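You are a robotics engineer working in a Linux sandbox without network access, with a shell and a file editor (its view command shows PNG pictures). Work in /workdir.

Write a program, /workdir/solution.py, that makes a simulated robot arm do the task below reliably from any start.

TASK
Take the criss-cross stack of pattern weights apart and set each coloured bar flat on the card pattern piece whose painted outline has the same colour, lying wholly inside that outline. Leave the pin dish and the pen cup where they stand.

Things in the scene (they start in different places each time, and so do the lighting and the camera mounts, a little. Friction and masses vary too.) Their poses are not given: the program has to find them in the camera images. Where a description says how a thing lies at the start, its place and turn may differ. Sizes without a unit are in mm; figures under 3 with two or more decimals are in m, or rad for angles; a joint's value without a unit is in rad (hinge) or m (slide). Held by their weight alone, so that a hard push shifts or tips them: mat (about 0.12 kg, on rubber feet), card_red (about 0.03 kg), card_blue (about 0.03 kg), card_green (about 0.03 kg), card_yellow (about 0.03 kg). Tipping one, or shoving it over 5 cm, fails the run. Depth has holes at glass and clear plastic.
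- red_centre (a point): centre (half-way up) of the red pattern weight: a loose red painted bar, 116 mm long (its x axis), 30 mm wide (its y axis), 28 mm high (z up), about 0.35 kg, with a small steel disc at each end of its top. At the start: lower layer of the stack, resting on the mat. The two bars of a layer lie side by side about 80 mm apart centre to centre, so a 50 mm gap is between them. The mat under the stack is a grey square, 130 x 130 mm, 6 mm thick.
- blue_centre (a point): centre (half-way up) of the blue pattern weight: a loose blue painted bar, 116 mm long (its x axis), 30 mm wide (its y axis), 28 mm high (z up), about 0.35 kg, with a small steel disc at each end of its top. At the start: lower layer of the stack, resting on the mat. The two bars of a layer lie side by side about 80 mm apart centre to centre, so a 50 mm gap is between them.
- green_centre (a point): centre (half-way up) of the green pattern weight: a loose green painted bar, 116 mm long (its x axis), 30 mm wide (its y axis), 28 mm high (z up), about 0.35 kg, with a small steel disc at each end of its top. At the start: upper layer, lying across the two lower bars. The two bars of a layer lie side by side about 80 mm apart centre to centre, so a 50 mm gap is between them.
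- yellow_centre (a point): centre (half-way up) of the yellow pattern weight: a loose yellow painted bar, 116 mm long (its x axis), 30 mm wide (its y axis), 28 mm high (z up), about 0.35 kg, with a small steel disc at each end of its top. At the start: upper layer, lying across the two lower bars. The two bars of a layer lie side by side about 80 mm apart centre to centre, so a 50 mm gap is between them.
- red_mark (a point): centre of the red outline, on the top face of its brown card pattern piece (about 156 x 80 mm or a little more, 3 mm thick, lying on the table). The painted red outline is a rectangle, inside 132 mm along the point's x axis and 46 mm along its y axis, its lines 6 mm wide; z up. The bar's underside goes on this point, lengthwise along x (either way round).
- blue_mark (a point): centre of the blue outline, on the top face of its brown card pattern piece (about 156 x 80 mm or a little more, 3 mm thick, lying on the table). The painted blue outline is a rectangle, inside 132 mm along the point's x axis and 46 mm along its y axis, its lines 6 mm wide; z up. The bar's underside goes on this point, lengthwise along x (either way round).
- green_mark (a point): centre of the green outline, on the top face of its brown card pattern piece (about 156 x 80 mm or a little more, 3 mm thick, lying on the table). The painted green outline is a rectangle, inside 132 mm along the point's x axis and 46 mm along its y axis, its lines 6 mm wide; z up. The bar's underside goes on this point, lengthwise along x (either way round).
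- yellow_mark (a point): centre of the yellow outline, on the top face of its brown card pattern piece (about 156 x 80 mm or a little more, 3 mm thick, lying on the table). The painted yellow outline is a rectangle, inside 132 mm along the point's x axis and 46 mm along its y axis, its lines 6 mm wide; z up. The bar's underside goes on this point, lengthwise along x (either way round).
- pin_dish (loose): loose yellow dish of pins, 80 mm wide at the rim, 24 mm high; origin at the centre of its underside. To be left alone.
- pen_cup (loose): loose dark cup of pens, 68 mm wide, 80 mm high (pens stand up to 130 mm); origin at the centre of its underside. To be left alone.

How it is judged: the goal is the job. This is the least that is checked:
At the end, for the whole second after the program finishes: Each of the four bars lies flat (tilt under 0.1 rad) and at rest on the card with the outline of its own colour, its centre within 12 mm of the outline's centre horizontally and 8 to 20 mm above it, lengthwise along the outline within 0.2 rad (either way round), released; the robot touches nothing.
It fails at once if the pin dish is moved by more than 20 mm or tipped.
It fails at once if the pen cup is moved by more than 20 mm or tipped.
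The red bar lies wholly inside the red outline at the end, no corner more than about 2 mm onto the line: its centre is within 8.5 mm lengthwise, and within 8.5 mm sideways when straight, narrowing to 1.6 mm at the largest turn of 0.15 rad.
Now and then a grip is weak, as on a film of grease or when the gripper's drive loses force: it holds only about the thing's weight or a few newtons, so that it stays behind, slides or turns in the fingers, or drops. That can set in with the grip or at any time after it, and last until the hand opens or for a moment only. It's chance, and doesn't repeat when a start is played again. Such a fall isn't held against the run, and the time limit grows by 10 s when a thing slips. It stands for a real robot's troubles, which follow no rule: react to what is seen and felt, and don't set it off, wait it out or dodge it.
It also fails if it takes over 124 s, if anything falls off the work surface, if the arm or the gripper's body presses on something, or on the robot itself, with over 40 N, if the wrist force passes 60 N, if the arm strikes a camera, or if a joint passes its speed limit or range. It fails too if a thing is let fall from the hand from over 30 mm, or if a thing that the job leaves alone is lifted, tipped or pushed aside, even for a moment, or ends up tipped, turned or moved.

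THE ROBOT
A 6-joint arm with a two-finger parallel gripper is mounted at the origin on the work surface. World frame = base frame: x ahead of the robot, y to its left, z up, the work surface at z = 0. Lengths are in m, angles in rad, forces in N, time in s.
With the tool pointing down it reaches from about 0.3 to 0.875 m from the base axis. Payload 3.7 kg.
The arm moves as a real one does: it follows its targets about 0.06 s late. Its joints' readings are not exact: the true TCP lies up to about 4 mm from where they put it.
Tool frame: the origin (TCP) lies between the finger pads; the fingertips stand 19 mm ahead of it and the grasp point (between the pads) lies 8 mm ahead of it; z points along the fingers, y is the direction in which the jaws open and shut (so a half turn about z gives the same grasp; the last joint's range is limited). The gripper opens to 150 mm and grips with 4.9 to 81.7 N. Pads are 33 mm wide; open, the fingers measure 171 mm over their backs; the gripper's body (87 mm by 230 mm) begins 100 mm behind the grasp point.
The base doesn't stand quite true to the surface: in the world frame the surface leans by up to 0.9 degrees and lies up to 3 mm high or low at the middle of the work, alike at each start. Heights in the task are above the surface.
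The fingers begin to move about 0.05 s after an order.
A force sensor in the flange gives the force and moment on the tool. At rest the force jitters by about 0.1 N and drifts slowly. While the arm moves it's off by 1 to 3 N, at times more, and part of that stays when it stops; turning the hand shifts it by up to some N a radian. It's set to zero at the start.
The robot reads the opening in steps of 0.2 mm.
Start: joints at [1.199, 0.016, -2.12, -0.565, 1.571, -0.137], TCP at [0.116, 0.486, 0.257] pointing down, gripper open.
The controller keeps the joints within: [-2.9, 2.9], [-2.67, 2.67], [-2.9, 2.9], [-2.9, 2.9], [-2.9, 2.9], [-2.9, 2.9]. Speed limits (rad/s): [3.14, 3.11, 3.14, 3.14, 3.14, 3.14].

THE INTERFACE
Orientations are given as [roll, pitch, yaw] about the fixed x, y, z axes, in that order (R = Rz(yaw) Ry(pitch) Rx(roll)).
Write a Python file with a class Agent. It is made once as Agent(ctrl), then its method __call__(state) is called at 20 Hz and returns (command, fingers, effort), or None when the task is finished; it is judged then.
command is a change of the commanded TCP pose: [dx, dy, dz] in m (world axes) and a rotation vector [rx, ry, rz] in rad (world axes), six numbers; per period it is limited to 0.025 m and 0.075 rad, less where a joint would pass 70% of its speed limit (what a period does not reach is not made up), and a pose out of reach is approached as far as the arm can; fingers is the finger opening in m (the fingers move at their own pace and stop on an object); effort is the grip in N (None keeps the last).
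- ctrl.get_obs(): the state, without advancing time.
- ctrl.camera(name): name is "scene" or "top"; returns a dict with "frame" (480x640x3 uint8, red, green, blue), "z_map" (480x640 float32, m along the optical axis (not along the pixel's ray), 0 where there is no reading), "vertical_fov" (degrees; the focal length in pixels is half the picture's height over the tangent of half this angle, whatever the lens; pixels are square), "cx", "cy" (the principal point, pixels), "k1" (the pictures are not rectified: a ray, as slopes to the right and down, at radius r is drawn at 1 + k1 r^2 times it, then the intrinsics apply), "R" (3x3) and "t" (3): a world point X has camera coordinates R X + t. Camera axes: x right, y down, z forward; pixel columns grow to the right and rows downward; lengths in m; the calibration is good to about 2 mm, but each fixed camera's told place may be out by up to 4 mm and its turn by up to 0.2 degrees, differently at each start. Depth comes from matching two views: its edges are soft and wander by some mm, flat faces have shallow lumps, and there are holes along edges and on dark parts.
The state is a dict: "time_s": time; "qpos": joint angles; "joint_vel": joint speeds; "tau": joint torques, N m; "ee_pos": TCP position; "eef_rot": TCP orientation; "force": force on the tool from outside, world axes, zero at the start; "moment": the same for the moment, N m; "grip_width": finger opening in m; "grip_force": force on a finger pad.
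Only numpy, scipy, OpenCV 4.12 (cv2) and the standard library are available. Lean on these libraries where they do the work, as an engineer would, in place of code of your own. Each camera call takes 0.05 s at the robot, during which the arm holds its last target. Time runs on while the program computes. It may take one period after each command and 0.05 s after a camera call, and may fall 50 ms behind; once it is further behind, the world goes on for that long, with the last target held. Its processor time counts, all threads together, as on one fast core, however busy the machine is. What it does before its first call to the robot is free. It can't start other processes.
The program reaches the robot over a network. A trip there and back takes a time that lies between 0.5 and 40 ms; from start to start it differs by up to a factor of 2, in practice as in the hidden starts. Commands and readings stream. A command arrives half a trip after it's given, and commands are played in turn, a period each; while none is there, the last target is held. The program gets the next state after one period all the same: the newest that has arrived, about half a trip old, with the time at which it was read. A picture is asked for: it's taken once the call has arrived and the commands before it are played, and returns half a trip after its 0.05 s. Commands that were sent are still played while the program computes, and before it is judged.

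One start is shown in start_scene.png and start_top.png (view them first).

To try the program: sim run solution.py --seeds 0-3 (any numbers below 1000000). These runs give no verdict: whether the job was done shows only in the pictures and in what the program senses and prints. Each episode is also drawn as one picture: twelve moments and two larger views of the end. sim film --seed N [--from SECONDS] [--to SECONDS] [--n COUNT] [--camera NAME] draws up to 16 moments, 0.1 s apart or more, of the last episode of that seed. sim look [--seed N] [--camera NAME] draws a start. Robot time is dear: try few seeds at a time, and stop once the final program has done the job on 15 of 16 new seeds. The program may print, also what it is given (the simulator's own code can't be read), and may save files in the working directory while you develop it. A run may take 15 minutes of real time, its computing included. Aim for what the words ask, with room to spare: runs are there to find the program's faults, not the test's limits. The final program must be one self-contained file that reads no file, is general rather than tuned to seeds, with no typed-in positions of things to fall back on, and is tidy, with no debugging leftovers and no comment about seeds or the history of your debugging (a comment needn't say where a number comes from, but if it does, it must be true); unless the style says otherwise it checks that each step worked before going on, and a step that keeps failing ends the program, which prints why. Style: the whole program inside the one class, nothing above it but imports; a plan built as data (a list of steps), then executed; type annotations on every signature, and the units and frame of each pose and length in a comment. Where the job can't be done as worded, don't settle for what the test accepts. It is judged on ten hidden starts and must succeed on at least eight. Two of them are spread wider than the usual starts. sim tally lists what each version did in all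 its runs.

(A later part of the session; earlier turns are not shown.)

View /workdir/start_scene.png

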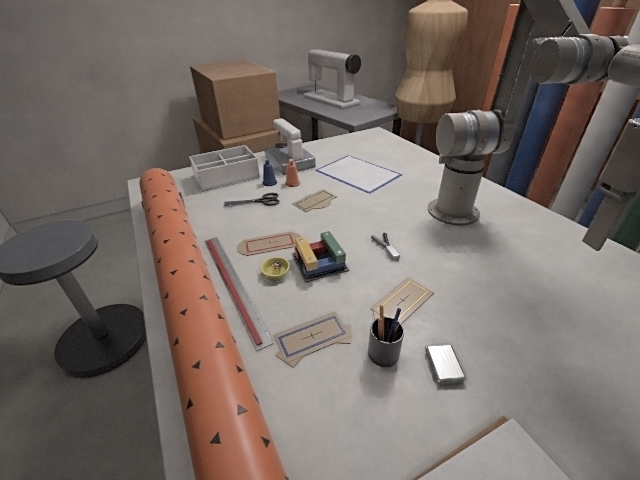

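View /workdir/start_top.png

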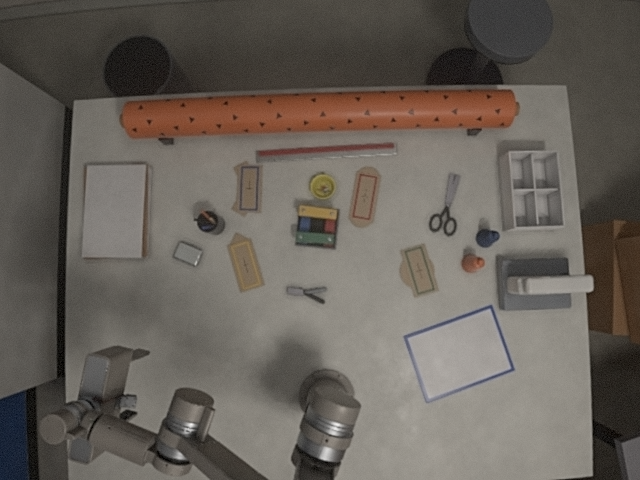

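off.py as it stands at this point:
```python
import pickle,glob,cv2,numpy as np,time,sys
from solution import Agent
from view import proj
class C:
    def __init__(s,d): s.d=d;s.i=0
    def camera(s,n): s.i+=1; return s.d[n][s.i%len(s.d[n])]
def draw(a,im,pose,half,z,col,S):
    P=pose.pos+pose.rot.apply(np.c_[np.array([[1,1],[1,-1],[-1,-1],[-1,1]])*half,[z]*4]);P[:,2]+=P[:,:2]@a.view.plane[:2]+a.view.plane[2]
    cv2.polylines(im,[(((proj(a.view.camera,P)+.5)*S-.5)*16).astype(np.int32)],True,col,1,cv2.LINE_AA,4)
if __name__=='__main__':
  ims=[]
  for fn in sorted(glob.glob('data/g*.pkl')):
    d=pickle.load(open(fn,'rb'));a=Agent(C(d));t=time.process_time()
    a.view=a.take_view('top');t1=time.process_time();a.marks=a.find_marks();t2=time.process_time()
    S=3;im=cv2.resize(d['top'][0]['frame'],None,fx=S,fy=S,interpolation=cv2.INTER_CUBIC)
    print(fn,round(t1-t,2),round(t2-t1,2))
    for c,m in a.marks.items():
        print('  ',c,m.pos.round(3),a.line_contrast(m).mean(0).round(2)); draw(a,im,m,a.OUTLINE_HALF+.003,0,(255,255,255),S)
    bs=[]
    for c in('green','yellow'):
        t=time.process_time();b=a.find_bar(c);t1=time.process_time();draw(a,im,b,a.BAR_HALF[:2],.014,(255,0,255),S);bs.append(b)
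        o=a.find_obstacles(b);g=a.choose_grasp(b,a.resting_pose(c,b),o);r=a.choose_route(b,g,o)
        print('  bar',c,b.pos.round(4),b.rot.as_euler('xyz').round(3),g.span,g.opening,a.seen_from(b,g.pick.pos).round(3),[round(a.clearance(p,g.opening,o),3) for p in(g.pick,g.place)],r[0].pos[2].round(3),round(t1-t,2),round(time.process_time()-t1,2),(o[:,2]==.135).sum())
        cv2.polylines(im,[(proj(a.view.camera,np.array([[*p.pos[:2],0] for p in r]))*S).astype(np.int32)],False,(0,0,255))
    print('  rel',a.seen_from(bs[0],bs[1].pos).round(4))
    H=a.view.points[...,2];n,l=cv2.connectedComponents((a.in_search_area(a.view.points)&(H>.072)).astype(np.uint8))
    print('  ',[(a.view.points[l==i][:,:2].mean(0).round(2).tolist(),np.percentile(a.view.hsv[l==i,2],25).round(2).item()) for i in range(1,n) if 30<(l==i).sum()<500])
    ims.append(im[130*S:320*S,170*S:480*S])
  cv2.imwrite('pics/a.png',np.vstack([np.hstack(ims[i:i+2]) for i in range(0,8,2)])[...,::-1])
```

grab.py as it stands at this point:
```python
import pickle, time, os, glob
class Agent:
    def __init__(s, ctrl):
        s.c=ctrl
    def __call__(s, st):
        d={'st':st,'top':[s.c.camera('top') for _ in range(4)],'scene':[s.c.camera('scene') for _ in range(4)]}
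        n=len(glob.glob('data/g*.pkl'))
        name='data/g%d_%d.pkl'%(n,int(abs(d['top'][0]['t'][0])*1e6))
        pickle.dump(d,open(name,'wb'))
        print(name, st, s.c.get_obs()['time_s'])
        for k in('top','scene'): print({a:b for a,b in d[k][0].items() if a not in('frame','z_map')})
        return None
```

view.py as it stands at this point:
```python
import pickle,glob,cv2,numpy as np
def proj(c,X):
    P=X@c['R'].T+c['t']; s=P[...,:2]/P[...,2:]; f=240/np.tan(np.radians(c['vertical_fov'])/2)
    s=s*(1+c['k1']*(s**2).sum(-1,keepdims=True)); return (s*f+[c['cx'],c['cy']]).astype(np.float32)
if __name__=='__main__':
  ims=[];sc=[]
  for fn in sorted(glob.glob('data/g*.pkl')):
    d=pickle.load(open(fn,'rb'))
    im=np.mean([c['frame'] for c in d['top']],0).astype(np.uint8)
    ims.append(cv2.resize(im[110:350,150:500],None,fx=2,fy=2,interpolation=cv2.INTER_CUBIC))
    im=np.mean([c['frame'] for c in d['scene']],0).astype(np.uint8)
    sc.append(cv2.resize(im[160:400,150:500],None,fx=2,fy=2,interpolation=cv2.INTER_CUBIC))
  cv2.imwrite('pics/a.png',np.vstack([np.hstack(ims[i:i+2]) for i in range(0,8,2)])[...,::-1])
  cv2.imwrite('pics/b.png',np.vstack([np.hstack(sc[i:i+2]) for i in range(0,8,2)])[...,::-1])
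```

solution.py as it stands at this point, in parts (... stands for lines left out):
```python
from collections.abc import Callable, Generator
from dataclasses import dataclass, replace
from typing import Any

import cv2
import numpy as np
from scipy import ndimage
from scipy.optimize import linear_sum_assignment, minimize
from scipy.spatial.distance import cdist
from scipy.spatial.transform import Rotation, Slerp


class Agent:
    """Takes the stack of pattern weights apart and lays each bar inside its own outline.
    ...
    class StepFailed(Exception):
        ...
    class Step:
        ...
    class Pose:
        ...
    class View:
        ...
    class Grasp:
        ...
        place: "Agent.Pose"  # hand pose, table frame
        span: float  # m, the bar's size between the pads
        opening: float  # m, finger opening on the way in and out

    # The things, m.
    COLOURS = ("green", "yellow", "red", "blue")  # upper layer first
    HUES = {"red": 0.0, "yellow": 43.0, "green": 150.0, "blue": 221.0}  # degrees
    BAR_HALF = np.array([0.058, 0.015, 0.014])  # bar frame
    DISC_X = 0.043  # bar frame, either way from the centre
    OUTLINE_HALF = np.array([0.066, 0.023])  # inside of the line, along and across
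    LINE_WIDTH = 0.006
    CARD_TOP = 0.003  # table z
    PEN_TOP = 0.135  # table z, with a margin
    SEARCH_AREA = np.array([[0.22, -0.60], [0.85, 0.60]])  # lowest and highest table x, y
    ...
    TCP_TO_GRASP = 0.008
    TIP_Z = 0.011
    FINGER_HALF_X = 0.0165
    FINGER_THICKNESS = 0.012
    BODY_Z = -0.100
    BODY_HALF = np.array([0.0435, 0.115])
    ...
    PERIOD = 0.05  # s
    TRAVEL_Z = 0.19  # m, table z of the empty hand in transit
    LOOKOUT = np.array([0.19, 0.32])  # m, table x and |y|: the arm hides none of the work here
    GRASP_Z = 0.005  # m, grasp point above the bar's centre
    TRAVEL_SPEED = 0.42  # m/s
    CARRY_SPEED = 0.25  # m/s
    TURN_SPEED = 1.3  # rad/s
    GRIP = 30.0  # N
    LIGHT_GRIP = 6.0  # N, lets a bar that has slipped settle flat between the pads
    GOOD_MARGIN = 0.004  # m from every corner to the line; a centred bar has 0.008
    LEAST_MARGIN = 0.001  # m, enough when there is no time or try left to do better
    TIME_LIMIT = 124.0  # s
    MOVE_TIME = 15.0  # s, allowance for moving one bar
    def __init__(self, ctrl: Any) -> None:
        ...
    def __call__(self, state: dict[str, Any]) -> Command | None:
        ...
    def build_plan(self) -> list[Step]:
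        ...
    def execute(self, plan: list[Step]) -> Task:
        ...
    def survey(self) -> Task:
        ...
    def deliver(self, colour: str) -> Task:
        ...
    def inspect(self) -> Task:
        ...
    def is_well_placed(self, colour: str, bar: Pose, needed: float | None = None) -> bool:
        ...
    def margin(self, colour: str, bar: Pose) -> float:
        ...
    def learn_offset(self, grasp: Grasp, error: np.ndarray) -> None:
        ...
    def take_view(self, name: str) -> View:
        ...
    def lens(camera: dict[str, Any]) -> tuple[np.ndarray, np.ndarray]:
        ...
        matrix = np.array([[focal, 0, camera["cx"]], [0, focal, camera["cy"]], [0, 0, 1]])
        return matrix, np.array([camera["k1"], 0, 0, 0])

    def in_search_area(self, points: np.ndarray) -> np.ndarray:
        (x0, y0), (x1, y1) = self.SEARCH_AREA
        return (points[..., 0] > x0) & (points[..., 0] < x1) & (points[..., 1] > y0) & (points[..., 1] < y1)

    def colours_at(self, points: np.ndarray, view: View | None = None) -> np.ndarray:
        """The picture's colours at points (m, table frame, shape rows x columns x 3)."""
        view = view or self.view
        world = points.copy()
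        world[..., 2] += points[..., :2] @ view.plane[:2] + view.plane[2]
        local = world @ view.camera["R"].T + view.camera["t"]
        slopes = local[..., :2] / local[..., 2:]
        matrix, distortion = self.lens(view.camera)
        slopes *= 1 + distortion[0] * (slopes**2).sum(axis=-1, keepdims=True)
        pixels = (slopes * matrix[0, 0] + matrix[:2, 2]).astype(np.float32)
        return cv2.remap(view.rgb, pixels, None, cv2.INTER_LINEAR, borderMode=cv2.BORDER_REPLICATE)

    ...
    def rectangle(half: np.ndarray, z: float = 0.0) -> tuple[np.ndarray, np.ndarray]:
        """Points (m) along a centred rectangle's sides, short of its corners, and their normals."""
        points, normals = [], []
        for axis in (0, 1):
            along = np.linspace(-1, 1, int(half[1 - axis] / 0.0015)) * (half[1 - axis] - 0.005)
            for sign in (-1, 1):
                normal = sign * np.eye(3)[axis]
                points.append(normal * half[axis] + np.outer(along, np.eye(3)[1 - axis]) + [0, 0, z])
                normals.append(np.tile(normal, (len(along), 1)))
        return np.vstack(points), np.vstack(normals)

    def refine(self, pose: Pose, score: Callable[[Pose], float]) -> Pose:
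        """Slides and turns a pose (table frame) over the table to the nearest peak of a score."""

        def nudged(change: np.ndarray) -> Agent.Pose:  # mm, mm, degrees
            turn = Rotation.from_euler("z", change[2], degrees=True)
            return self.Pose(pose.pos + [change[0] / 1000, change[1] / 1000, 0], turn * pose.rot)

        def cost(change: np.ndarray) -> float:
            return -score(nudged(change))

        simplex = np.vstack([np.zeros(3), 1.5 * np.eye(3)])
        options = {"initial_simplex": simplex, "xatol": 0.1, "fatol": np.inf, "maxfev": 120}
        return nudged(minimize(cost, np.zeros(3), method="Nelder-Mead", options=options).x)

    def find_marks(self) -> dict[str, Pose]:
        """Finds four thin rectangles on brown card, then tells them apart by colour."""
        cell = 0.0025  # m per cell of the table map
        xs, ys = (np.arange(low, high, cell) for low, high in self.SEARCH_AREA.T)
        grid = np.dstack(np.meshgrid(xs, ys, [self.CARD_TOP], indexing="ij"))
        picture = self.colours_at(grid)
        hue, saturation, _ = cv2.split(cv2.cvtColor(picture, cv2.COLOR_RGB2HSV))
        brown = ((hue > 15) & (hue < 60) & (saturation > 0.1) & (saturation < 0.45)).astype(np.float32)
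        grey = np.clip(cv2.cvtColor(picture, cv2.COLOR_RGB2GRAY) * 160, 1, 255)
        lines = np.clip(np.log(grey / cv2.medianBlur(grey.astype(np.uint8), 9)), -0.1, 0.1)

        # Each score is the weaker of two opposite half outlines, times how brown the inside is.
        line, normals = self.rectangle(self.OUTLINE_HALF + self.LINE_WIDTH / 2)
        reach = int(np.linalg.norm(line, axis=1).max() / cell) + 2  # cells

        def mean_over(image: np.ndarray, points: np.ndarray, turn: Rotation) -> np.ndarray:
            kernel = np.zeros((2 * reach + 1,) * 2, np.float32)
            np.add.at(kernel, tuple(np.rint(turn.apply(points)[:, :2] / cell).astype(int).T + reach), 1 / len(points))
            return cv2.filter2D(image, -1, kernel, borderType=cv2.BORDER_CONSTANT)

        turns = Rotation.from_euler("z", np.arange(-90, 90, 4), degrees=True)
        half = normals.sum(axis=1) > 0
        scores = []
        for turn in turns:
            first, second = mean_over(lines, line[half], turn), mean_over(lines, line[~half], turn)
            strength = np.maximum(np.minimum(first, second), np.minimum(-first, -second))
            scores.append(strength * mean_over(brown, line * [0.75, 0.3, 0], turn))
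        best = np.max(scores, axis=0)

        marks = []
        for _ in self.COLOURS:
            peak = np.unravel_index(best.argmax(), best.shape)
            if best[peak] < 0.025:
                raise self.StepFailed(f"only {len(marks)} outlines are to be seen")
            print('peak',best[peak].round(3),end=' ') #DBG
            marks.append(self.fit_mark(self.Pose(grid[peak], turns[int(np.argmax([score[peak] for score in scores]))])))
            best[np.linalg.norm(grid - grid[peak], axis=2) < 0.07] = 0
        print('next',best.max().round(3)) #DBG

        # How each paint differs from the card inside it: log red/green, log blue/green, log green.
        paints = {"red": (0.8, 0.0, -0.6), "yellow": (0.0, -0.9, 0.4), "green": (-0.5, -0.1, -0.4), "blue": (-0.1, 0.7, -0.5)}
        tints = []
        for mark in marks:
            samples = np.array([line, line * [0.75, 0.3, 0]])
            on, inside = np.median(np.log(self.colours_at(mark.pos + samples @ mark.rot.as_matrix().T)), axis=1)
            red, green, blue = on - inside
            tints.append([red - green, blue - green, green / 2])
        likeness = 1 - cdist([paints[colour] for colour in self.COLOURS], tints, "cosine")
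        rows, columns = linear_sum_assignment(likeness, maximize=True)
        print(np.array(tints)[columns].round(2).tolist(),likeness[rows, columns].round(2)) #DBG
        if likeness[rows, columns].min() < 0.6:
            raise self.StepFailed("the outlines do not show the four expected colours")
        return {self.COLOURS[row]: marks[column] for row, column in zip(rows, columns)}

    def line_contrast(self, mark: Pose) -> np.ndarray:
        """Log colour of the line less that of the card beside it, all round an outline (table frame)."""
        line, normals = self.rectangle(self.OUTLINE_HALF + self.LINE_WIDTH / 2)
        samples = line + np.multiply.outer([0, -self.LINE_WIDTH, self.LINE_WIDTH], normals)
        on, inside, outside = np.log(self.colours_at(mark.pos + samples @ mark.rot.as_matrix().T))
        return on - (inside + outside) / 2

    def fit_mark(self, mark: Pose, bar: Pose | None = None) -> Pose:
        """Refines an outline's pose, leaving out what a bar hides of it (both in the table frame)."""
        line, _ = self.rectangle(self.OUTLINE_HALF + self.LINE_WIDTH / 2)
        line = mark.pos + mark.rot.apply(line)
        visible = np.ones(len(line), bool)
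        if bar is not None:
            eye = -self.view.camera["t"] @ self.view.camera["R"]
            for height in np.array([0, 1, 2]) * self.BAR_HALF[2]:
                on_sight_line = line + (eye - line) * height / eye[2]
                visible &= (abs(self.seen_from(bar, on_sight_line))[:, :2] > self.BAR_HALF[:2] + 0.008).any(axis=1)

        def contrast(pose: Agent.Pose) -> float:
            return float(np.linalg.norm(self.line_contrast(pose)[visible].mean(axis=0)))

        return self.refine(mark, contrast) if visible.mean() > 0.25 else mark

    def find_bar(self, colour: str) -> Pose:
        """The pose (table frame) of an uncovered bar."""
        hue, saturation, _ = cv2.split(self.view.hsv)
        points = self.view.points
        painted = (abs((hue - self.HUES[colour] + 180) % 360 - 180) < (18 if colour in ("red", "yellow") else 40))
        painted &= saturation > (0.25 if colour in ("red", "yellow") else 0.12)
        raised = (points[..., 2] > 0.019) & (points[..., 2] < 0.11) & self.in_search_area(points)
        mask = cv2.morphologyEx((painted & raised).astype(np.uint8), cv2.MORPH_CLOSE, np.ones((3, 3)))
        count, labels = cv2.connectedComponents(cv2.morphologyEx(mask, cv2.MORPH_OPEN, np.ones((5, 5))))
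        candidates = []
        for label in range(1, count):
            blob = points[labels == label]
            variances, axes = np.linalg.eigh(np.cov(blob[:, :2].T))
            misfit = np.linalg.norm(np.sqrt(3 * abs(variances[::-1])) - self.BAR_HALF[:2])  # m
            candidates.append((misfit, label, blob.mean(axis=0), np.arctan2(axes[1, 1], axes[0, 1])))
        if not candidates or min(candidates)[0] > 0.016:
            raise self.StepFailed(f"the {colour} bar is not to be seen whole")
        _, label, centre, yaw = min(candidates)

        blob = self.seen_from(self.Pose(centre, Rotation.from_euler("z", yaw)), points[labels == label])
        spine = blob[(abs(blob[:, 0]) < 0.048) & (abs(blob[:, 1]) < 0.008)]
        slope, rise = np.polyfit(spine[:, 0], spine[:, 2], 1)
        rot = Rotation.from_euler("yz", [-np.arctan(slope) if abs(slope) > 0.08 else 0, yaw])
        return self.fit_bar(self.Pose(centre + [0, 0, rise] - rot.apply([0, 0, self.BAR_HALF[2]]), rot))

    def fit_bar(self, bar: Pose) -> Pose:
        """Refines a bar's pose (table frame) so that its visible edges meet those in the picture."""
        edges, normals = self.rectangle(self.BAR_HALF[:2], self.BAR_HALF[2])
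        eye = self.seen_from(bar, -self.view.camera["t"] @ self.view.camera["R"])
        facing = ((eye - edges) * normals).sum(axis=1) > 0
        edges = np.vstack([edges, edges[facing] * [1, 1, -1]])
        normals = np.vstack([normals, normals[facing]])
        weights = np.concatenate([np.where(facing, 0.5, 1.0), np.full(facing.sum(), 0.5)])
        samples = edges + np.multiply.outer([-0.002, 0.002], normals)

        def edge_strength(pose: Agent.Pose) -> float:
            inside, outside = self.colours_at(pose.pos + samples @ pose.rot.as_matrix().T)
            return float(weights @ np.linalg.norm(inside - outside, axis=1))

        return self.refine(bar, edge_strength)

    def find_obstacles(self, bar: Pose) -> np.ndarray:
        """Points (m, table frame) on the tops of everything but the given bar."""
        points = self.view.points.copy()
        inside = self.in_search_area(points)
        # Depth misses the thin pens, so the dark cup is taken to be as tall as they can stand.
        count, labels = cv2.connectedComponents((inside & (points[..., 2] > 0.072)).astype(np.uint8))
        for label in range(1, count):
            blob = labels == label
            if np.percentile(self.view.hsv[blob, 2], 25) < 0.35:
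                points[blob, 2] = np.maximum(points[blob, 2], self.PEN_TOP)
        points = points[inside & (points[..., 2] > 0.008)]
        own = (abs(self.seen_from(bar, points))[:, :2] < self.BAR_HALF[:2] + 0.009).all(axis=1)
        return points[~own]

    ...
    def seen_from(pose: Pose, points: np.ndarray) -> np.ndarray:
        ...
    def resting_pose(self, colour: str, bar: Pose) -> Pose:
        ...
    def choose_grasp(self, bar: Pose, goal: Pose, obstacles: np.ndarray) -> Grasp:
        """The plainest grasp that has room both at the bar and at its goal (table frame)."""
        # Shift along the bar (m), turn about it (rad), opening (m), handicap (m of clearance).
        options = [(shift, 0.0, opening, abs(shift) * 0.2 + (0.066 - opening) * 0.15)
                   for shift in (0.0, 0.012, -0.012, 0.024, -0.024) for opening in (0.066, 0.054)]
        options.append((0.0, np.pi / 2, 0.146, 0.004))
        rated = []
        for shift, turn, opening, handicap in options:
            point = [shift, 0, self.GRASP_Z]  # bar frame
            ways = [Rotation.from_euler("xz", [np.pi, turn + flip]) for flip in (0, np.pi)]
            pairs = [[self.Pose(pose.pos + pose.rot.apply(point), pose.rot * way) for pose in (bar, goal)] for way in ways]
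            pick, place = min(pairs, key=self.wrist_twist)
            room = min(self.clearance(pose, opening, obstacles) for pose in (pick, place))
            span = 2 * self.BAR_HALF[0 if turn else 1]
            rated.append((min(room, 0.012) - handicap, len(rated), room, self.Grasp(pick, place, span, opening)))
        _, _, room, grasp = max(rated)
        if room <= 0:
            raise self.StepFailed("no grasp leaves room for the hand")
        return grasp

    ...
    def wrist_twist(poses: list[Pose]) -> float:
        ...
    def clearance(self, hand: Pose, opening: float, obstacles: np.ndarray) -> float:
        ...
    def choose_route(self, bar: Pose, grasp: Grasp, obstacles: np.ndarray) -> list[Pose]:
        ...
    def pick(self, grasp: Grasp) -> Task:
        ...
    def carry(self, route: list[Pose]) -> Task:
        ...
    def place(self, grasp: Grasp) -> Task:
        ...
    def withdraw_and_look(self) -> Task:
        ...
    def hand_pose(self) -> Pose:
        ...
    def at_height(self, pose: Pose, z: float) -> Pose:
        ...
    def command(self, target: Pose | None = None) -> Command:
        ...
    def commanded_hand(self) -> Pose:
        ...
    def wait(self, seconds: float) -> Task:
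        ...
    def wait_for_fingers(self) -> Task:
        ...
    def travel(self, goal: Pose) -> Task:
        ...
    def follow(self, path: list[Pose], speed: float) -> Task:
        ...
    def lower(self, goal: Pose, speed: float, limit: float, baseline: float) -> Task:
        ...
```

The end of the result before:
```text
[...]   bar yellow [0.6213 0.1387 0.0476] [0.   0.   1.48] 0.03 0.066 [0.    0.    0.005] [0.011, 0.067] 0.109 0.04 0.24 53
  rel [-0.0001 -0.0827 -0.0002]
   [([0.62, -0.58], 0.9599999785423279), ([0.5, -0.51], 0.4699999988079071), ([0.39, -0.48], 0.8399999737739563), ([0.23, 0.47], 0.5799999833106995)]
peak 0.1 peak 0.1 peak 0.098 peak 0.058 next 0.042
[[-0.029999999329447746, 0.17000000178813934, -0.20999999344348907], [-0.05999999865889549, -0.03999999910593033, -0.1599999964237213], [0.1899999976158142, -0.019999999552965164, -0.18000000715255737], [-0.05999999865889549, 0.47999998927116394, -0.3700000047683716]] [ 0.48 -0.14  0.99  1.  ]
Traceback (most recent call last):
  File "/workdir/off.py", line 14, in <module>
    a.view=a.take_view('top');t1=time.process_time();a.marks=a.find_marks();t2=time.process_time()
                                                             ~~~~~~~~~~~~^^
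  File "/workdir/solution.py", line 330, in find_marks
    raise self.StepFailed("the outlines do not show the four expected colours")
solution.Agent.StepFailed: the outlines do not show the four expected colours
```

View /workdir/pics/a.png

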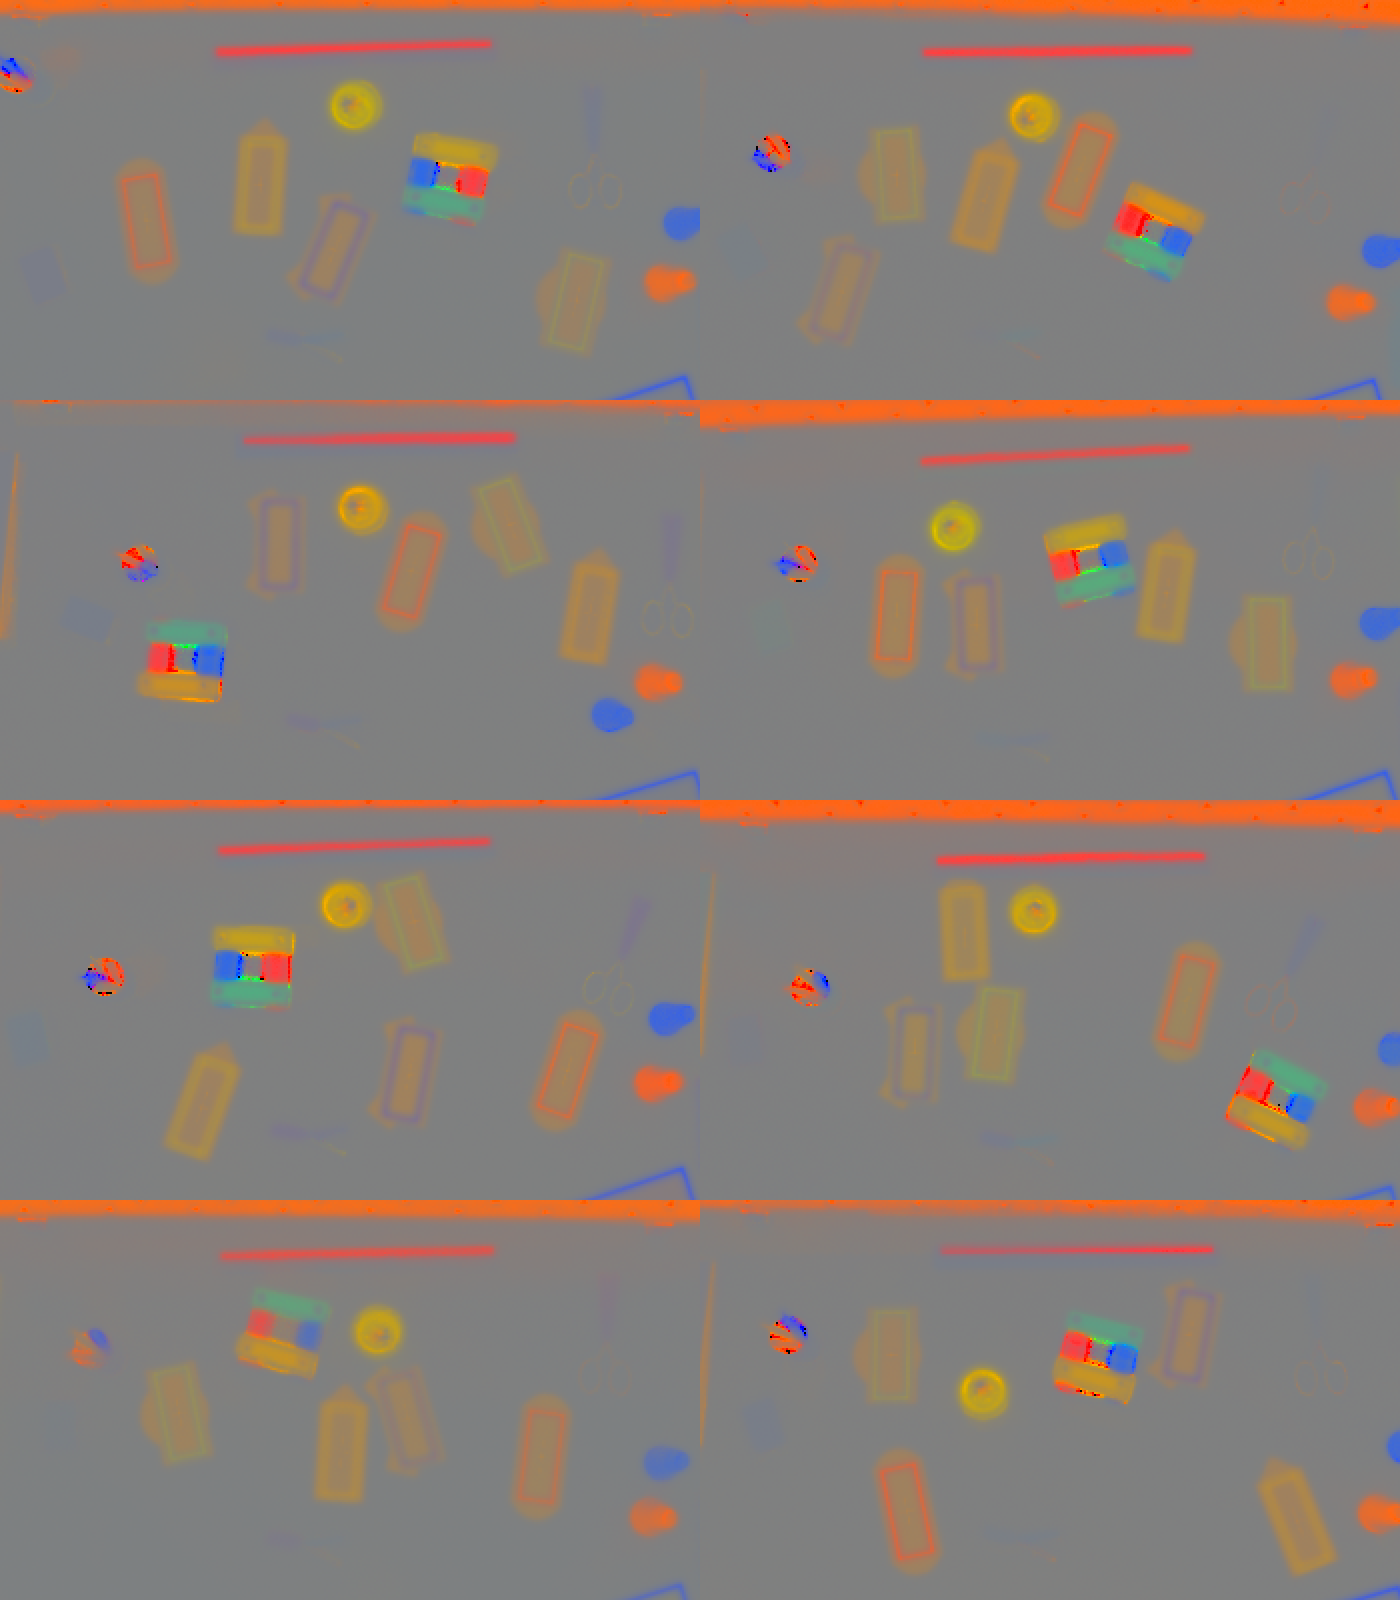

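```bash
cd /workdir; python3 - <<'E'
s=open('solution.py').read()
def rep(a,b):
    global s
    assert a in s,a
    s=s.replace(a,b)
rep('''        brown = ((hue > 15) & (hue < 60) & (saturation > 0.1) & (saturation < 0.45)).astype(np.float32)
        grey = np.clip(cv2.cvtColor(picture, cv2.COLOR_RGB2GRAY) * 160, 1, 255)
        lines = np.clip(np.log(grey / cv2.medianBlur(grey.astype(np.uint8), 9)), -0.1, 0.1)
''','''        flat = self.sample(self.view.points, grid)[..., 2] < 0.012
        brown = (flat & (hue > 10) & (hue < 65) & (saturation > 0.08) & (saturation < 0.45)).astype(np.float32)
        paint = np.clip(np.log(picture) @ self.PAINT_WEIGHTS * 100 + 128, 0, 255).astype(np.float32)
        lines = np.clip((paint - cv2.medianBlur(paint.round().astype(np.uint8), 11)) / 100, -0.1, 0.1) * flat
''')
rep("picture = self.colours_at(grid)","picture = self.sample(self.view.rgb, grid)")
rep('''    def colours_at(self, points: np.ndarray, view: View | None = None) -> np.ndarray:
        """The picture's colours at points (m, table frame, shape rows x columns x 3)."""
        view = view or self.view
''','''    def sample(self, image: np.ndarray, points: np.ndarray, view: View | None = None) -> np.ndarray:
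        """A view's image where points (m, table frame, shape rows x columns x 3) appear in it."""
        view = view or self.view
''')
rep("cv2.remap(view.rgb,","cv2.remap(image,")
s=s.replace("self.colours_at(","self.sample(self.view.rgb, ")
rep("    BAR_HALF =","    PAINT_WEIGHTS = np.array([1.0, 1.5, -1.5])  # of log red, green, blue: yellow high, dark paint low\n    BAR_HALF =")
rep("        return on - (inside + outside) / 2","        return (on - (inside + outside) / 2) @ self.PAINT_WEIGHTS")
rep("float(np.linalg.norm(self.line_contrast(pose)[visible].mean(axis=0)))","float(abs(self.line_contrast(pose)[visible].mean()))")
rep('''(points[..., 2] > 0.072)).astype(np.uint8))
        for label in range(1, count):
            blob = labels == label
            if np.percentile(self.view.hsv[blob, 2], 25) < 0.35:''','''(points[..., 2] > 0.05)).astype(np.uint8))
        for label in range(1, count):
            blob = labels == label
            if points[blob, 2].max() > 0.08 and np.percentile(self.view.hsv[blob, 2], 25) < 0.4:''')
rep("0.146, 0.004","0.146, 0.007")
rep('''{"red": (0.8, 0.0, -0.6), "yellow": (0.0, -0.9, 0.4), "green": (-0.5, -0.1, -0.4), "blue": (-0.1, 0.7, -0.5)}''','''{"red": (0.7, -0.1, -0.7), "yellow": (0.1, -0.9, 0.4), "green": (-0.4, -0.3, -0.9), "blue": (-0.1, 0.6, -0.7)}''')
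rep("np.array(tints)[columns]","np.array(tints,float)[columns]")
open('solution.py','w').write(s)
E
sed -i 's/(H>.072)/(H>.05)/; s/round(2).item()/astype(float).round(2).item()/' off.py
OMP_NUM_THREADS=1 python3 off.py
```

```text
peak 0.1 peak 0.1 peak 0.099 peak 0.097 next 0.027
[[-0.04, -0.05, -0.18], [-0.0, -0.12, 0.07], [0.18, -0.03, -0.21], [-0.03, 0.17, -0.2]] [0.98 0.99 1.   1.  ]
data/g0_19681.pkl 0.18 1.49
   green [ 0.384 -0.358  0.003] -0.24
   yellow [0.568 0.128 0.003] 0.15
   red [0.513 0.305 0.003] -0.17
   blue [0.466 0.013 0.003] -0.43
  bar green [ 0.5325 -0.1439  0.0466] [0.    0.    1.361] 0.03 0.066 [0.    0.    0.005] [0.008, 0.01] 0.095 0.05 0.22 408
  bar yellow [ 0.6094 -0.1697  0.0475] [0.    0.    1.385] 0.03 0.066 [0.    0.    0.005] [0.014, 0.083] 0.11 0.03 0.26 408
  rel [-0.0092 -0.0806  0.0009]
   [([0.73, 0.49], 0.29), ([0.61, -0.17], 1.05), ([0.53, -0.16], 0.61), ([0.5, -0.52], 0.48), ([0.41, -0.49], 0.92), ([0.39, -0.59], 0.76)]
peak 0.1 peak 0.1 peak 0.092 peak 0.065 next 0.026
[[-0.05, -0.04, -0.17], [0.03, -0.09, 0.01], [0.22, -0.04, -0.21], [-0.02, 0.13, -0.2]] [0.99 0.94 1.   0.99]
data/g1_30153.pkl 0.21 1.69
   green [0.582 0.232 0.003] -0.24
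   yellow [0.543 0.094 0.003] 0.11
   red [ 0.595 -0.057  0.003] -0.13
   blue [0.396 0.312 0.003] -0.38
  bar green [ 0.4586 -0.1528  0.049 ] [0.    0.    1.189] 0.03 0.066 [0.    0.    0.005] [0.021, 0.013] 0.082 0.05 0.26 215
  bar yellow [ 0.5314 -0.1841  0.048 ] [0.    0.    1.149] 0.03 0.066 [0.    0.    0.005] [0.014, 0.023] 0.112 0.04 0.28 215
  rel [-0.0019 -0.0792 -0.001 ]
   [([0.61, 0.42], 0.16), ([0.59, 0.38], 0.37), ([0.53, -0.18], 0.88), ([0.46, -0.15], 0.5), ([0.47, -0.53], 0.45), ([0.39, -0.47], 0.81), ([0.39, -0.56], 0.6), ([0.23, 0.46], 0.63)]
peak 0.1 peak 0.099 peak 0.097 peak 0.079 next 0.025
[[-0.07, -0.04, -0.14], [0.03, -0.09, 0.03], [0.19, -0.02, -0.2], [-0.03, 0.15, -0.19]] [1.   0.98 1.   1.  ]
data/g2_6502.pkl 0.16 1.37
   green [ 0.65  -0.235  0.003] -0.19
   yellow [ 0.511 -0.361  0.003] 0.12
   red [ 0.571 -0.08   0.003] -0.14
   blue [0.611 0.131 0.003] -0.4
  bar green [0.4627 0.2571 0.0461] [0.    0.    1.583] 0.03 0.066 [0.    0.    0.005] [0.011, 0.03] 0.1 0.03 0.2 173
  bar yellow [0.3823 0.272  0.0483] [0.    0.    1.518] 0.03 0.066 [0.    0.    0.005] [0.017, 0.021] 0.086 0.03 0.16 173
  rel [0.0159 0.0803 0.0022]
   [([0.57, 0.35], 0.21), ([0.55, 0.31], 0.4), ([0.46, 0.27], 0.71), ([0.4, -0.46], 0.86), ([0.38, 0.27], 1.06), ([0.35, -0.39], 0.49), ([0.23, 0.46], 0.75)]
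peak 0.1 peak 0.1 peak 0.1 peak 0.092 next 0.027
[[-0.07, -0.05, -0.14], [-0.01, -0.11, 0.06], [0.2, -0.06, -0.27], [-0.03, 0.17, -0.2]] [1.   0.99 0.99 1.  ]
data/g3_230.pkl 0.14 1.65
   green [ 0.468 -0.343  0.003] -0.2
   yellow [ 0.552 -0.184  0.003] 0.14
   red [0.524 0.245 0.003] -0.19
   blue [0.508 0.117 0.003] -0.43
  bar green [ 0.5602 -0.0716  0.0469] [0.    0.    1.806] 0.03 0.054 [0.    0.    0.005] [0.018, 0.011] 0.082 0.04 0.26 211
  bar yellow [ 0.638  -0.0553  0.0478] [0.    0.    1.769] 0.03 0.054 [0.    0.    0.005] [0.022, 0.009] 0.11 0.04 0.28 211
  rel [-0.0022 -0.0795  0.0008]
   [([0.63, -0.06], 1.06), ([0.61, 0.39], 0.2), ([0.58, 0.36], 0.49), ([0.56, -0.07], 0.64), ([0.5, -0.52], 0.48), ([0.41, -0.46], 0.76), ([0.22, 0.47], 0.58)]
peak 0.1 peak 0.1 peak 0.099 peak 0.097 next 0.03
[[-0.08, -0.04, -0.13], [-0.0, -0.12, 0.05], [0.19, -0.06, -0.26], [-0.04, 0.19, -0.2]] [0.99 0.99 0.99 1.  ]
data/g4_12298.pkl 0.18 1.65
   green [ 0.657 -0.111  0.003] -0.18
   yellow [0.37  0.223 0.003] 0.15
   red [ 0.418 -0.348  0.003] -0.2
   blue [ 0.416 -0.099  0.003] -0.45
  bar green [0.5387 0.1435 0.0478] [0.    0.    1.514] 0.03 0.066 [0.    0.    0.005] [0.012, 0.026] 0.084 0.05 0.29 204
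  bar yellow [0.6213 0.1387 0.0476] [0.   0.   1.48] 0.03 0.066 [0.    0.    0.005] [0.011, 0.067] 0.109 0.04 0.29 204
  rel [-0.0001 -0.0827 -0.0002]
   [([0.62, 0.14], 1.03), ([0.57, 0.37], 0.16), ([0.55, 0.33], 0.38), ([0.54, 0.15], 0.64), ([0.5, -0.5], 0.47), ([0.4, -0.48], 0.83), ([0.23, 0.47], 0.58)]
peak 0.1 peak 0.1 peak 0.097 peak 0.065 next 0.027
[[-0.06, -0.04, -0.16], [0.02, -0.11, 0.03], [0.19, -0.02, -0.18], [-0.03, 0.17, -0.21]] [1.   0.98 1.   1.  ]
data/g5_10123.pkl 0.2 1.92
   green [0.493 0.095 0.003] -0.2
   yellow [0.654 0.148 0.003] 0.11
   red [ 0.549 -0.209  0.003] -0.12
   blue [0.462 0.222 0.003] -0.45
  bar green [ 0.4299 -0.3567  0.0467] [0.    0.    1.103] 0.03 0.066 [0.    0.    0.005] [0.013, 0.041] 0.082 0.06 0.26 232
  bar yellow [ 0.36   -0.3189  0.048 ] [0.    0.    1.124] 0.03 0.066 [0.    0.    0.005] [0.02, 0.028] 0.091 0.05 0.27 232
  rel [0.0022 0.0794 0.0013]
   [([0.56, 0.38], 0.15), ([0.54, 0.35], 0.36), ([0.47, -0.54], 0.5), ([0.43, -0.35], 0.7), ([0.38, -0.49], 0.83), ([0.36, -0.33], 1.06), ([0.22, 0.46], 0.5)]
peak 0.1 peak 0.1 peak 0.099 peak 0.094 next 0.034
[[-0.06, -0.04, -0.14], [0.02, -0.09, 0.04], [0.13, -0.01, -0.18], [-0.01, 0.1, -0.18]] [1.   0.99 0.99 0.98]
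data/g6_30744.pkl 0.22 1.88
   green [0.523 0.255 0.003] -0.2
   yellow [ 0.464 -0.     0.003] 0.12
   red [ 0.462 -0.313  0.003] -0.17
   blue [ 0.518 -0.104  0.003] -0.34
Traceback (most recent call last):
  File "/workdir/off.py", line 21, in <module>
    t=time.process_time();b=a.find_bar(c);t1=time.process_time();draw(a,im,b,a.BAR_HALF[:2],.014,(255,0,255),S);bs.append(b)
                            ~~~~~~~~~~^^^
  File "/workdir/solution.py", line 374, in find_bar
    raise self.StepFailed(f"the {colour} bar is not to be seen whole")
solution.Agent.StepFailed: the green bar is not to be seen whole
```

```bash
cd /workdir; python3 - <<'E'
s=open('solution.py').read()
def rep(a,b):
    global s
    assert a in s,a
    s=s.replace(a,b)
rep("[1.0, 1.5, -1.5]","[0.6, 1.9, -1.5]")
rep("(points[..., 2] > 0.05))","(points[..., 2] > 0.038))")
rep("2], 25) < 0.4:","2], 20) < 0.38:")
open('solution.py','w').write(s)
E
cat > t.py <<'E'
from off import *
out=[]
for fn in sorted(glob.glob('data/g*.pkl')):
    d=pickle.load(open(fn,'rb'));a=Agent(C(d));v=a.take_view('top');H=v.points[...,2]
    m=(H>.055)&(H<.07)&(abs(v.points[...,1])<.38)&(abs(v.points[...,0]-.52)<.2)&(v.hsv[...,2]>.5);r,c=np.median(np.argwhere(m),0).astype(int)
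    w=np.s_[r-36:r+36,c-36:c+36]
    out.append(cv2.resize(np.vstack([np.clip(v.rgb[w]*200,0,255).astype(np.uint8)[...,::-1],cv2.applyColorMap((v.hsv[w][...,0]/360*255).astype(np.uint8),cv2.COLORMAP_HSV),cv2.applyColorMap((v.hsv[w][...,1]*400).clip(0,255).astype(np.uint8),cv2.COLORMAP_TURBO),cv2.applyColorMap((H[w]*3000).clip(0,255).astype(np.uint8),cv2.COLORMAP_TURBO)]),None,fx=4,fy=4,interpolation=0))
cv2.imwrite('pics/a.png',np.hstack(out[4:]))
E
python3 t.py
```

View /workdir/pics/a.png

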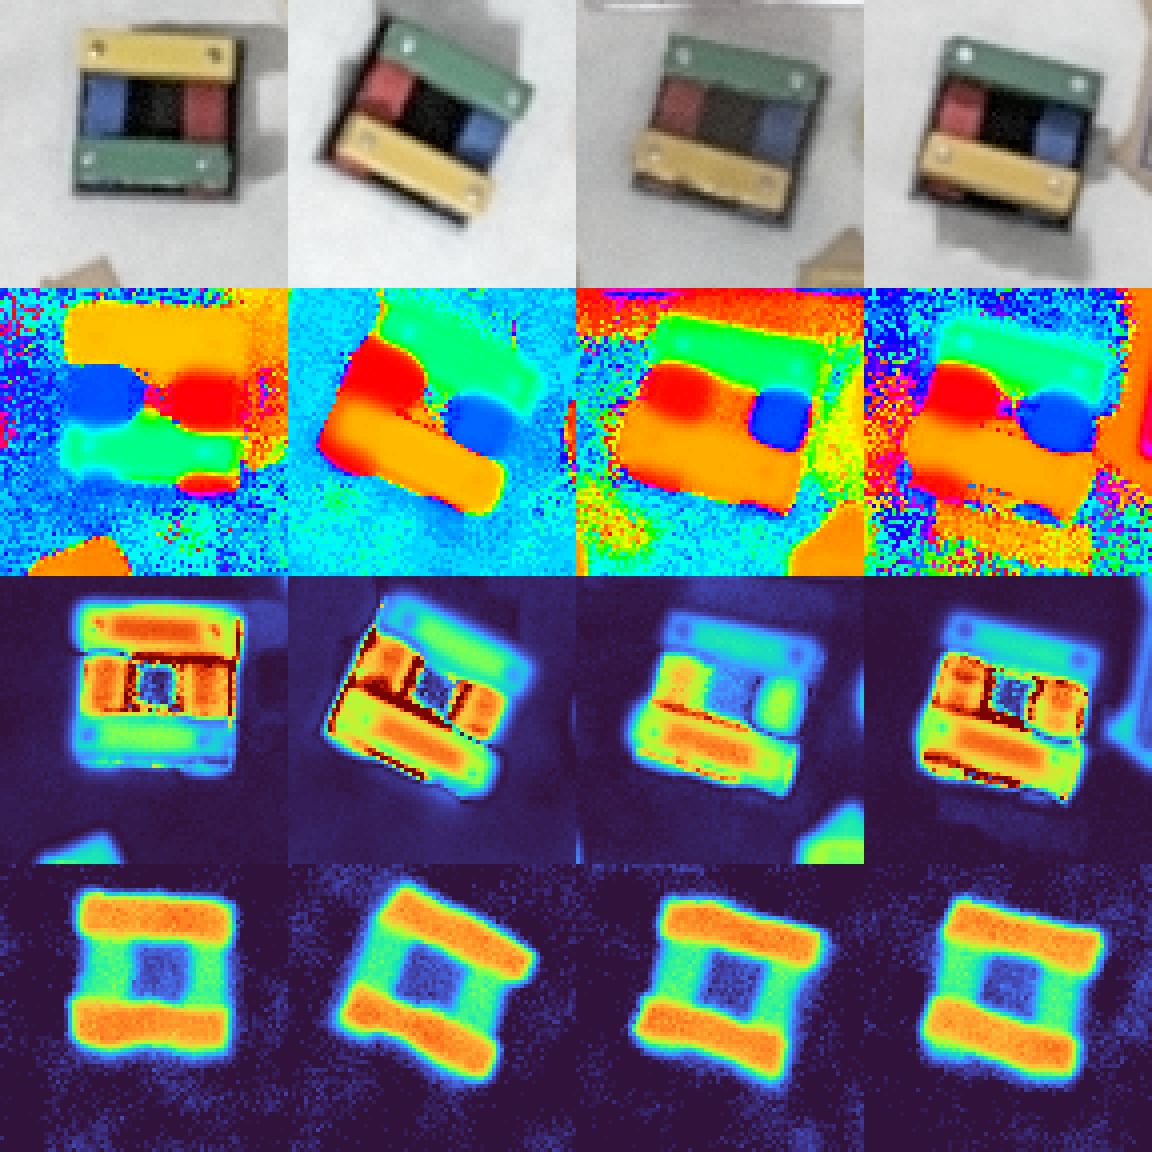

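```bash
cd /workdir; python3 - <<'E'
s=open('solution.py').read()
def rep(a,b):
    global s
    assert a in s,a
    s=s.replace(a,b)
def cut(a,b,new):
    global s
    i=s.index(a);j=s.index(b,i);s=s[:i]+new+s[j:]
cut('    def refine','    def find_marks','''    def refine(self, pose: Pose, probes: np.ndarray, score: Callable[[np.ndarray], np.ndarray]) -> Pose:
        """Slides and turns a pose (table frame) to where the picture scores best, coarse to fine.

        `probes` are sets of points (m) in the posed thing's frame; `score` takes their colours,
        shaped trials x sets x points x 3, and gives one number per trial.
        """
        for reach, step in ((3, 0.0016), (2, 0.0007), (2, 0.00025)):  # steps each way, m
            trials = np.mgrid[(slice(-reach, reach + 1),) * 3].reshape(3, -1).T * step
            shifts = trials * [1, 1, 0]
            turns = Rotation.from_euler("z", trials[:, 2] / self.BAR_HALF[0]) * pose.rot
            points = probes.reshape(-1, 3) @ turns.as_matrix().transpose(0, 2, 1) + (pose.pos + shifts)[:, None]
            best = int(score(self.sample(self.view.rgb, points).reshape(-1, *probes.shape)).argmax())
            pose = self.Pose(pose.pos + shifts[best], turns[best])
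        return pose

''')
cut('    def line_contrast','    def find_bar','''    def fit_mark(self, mark: Pose, bar: Pose | None = None) -> Pose:
        """Refines an outline's pose, leaving out what a bar hides of it (both in the table frame)."""
        line, normals = self.rectangle(self.OUTLINE_HALF + self.LINE_WIDTH / 2)
        visible = np.ones(len(line), bool)
        if bar is not None:
            on_table = mark.pos + mark.rot.apply(line)
            eye = -self.view.camera["t"] @ self.view.camera["R"]
            for height in np.array([0, 1, 2]) * self.BAR_HALF[2]:
                on_sight_line = on_table + (eye - on_table) * height / eye[2]
                visible &= (abs(self.seen_from(bar, on_sight_line))[:, :2] > self.BAR_HALF[:2] + 0.008).any(axis=1)

        def contrast(colours: np.ndarray) -> np.ndarray:
            on, inside, outside = (np.log(colours) @ self.PAINT_WEIGHTS).mean(axis=2).T
            return abs(on - (inside + outside) / 2)

        probes = line[visible] + np.multiply.outer([0, -self.LINE_WIDTH, self.LINE_WIDTH], normals[visible])
        return self.refine(mark, probes, contrast) if visible.mean() > 0.25 else mark

''')
cut("        samples = edges + np","    def find_obstacles",'''
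        def edge_strength(colours: np.ndarray) -> np.ndarray:
            return np.linalg.norm(colours[:, 0] - colours[:, 1], axis=2) @ weights

        return self.refine(bar, edges + np.multiply.outer([-0.002, 0.002], normals), edge_strength)

''')
rep("/ 0.0015)) *","/ 0.002)) *")
rep("linear_sum_assignment, minimize","linear_sum_assignment")
rep('(0.25 if colour in ("red", "yellow") else 0.12)','(0.18 if colour in ("red", "yellow") else 0.04)')
rep('''            blob = points[labels == label]
            variances''','''            blob = points[labels == label]
            blob = blob[blob[:, 2] > np.percentile(blob[:, 2], 70) - 0.02]
            variances''')
open('solution.py','w').write(s)
E
sed -i 's/,a.line_contrast(m).mean(0).round(2))/)/; /print(.  .,\[(a.view/d' off.py
sed -i "s/^    bs=\[\]/    bs=[];_f=a.fit_bar\n    def ff(b):\n        r=_f(b);print('   moved',a.seen_from(b,r.pos).round(4),(b.rot.inv()*r.rot).magnitude().round(3));return r\n    a.fit_bar=ff/" off.py
OMP_NUM_THREADS=1 python3 off.py | grep -E 'peak|bar|moved|rel'
```

View /workdir/pics/a.png

```text
peak 0.1 peak 0.1 peak 0.1 peak 0.099 next 0.028
Traceback (most recent call last):
  File "/workdir/off.py", line 24, in <module>
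    t=time.process_time();b=a.find_bar(c);t1=time.process_time();draw(a,im,b,a.BAR_HALF[:2],.014,(255,0,255),S);bs.append(b)
                            ~~~~~~~~~~^^^
  File "/workdir/solution.py", line 378, in find_bar
    return self.fit_bar(self.Pose(centre + [0, 0, rise] - rot.apply([0, 0, self.BAR_HALF[2]]), rot))
           ~~~~~~~~~~~~^^^^^^^^^^^^^^^^^^^^^^^^^^^^^^^^^^^^^^^^^^^^^^^^^^^^^^^^^^^^^^^^^^^^^^^^^^^^^
  File "/workdir/off.py", line 21, in ff
    r=_f(b);print('   moved',a.seen_from(b,r.pos).round(4),(b.rot.inv()*r.rot).magnitude().round(3));return r
                                                           ^^^^^^^^^^^^^^^^^^^^^^^^^^^^^^^^^^^^^
AttributeError: 'float' object has no attribute 'round'
```

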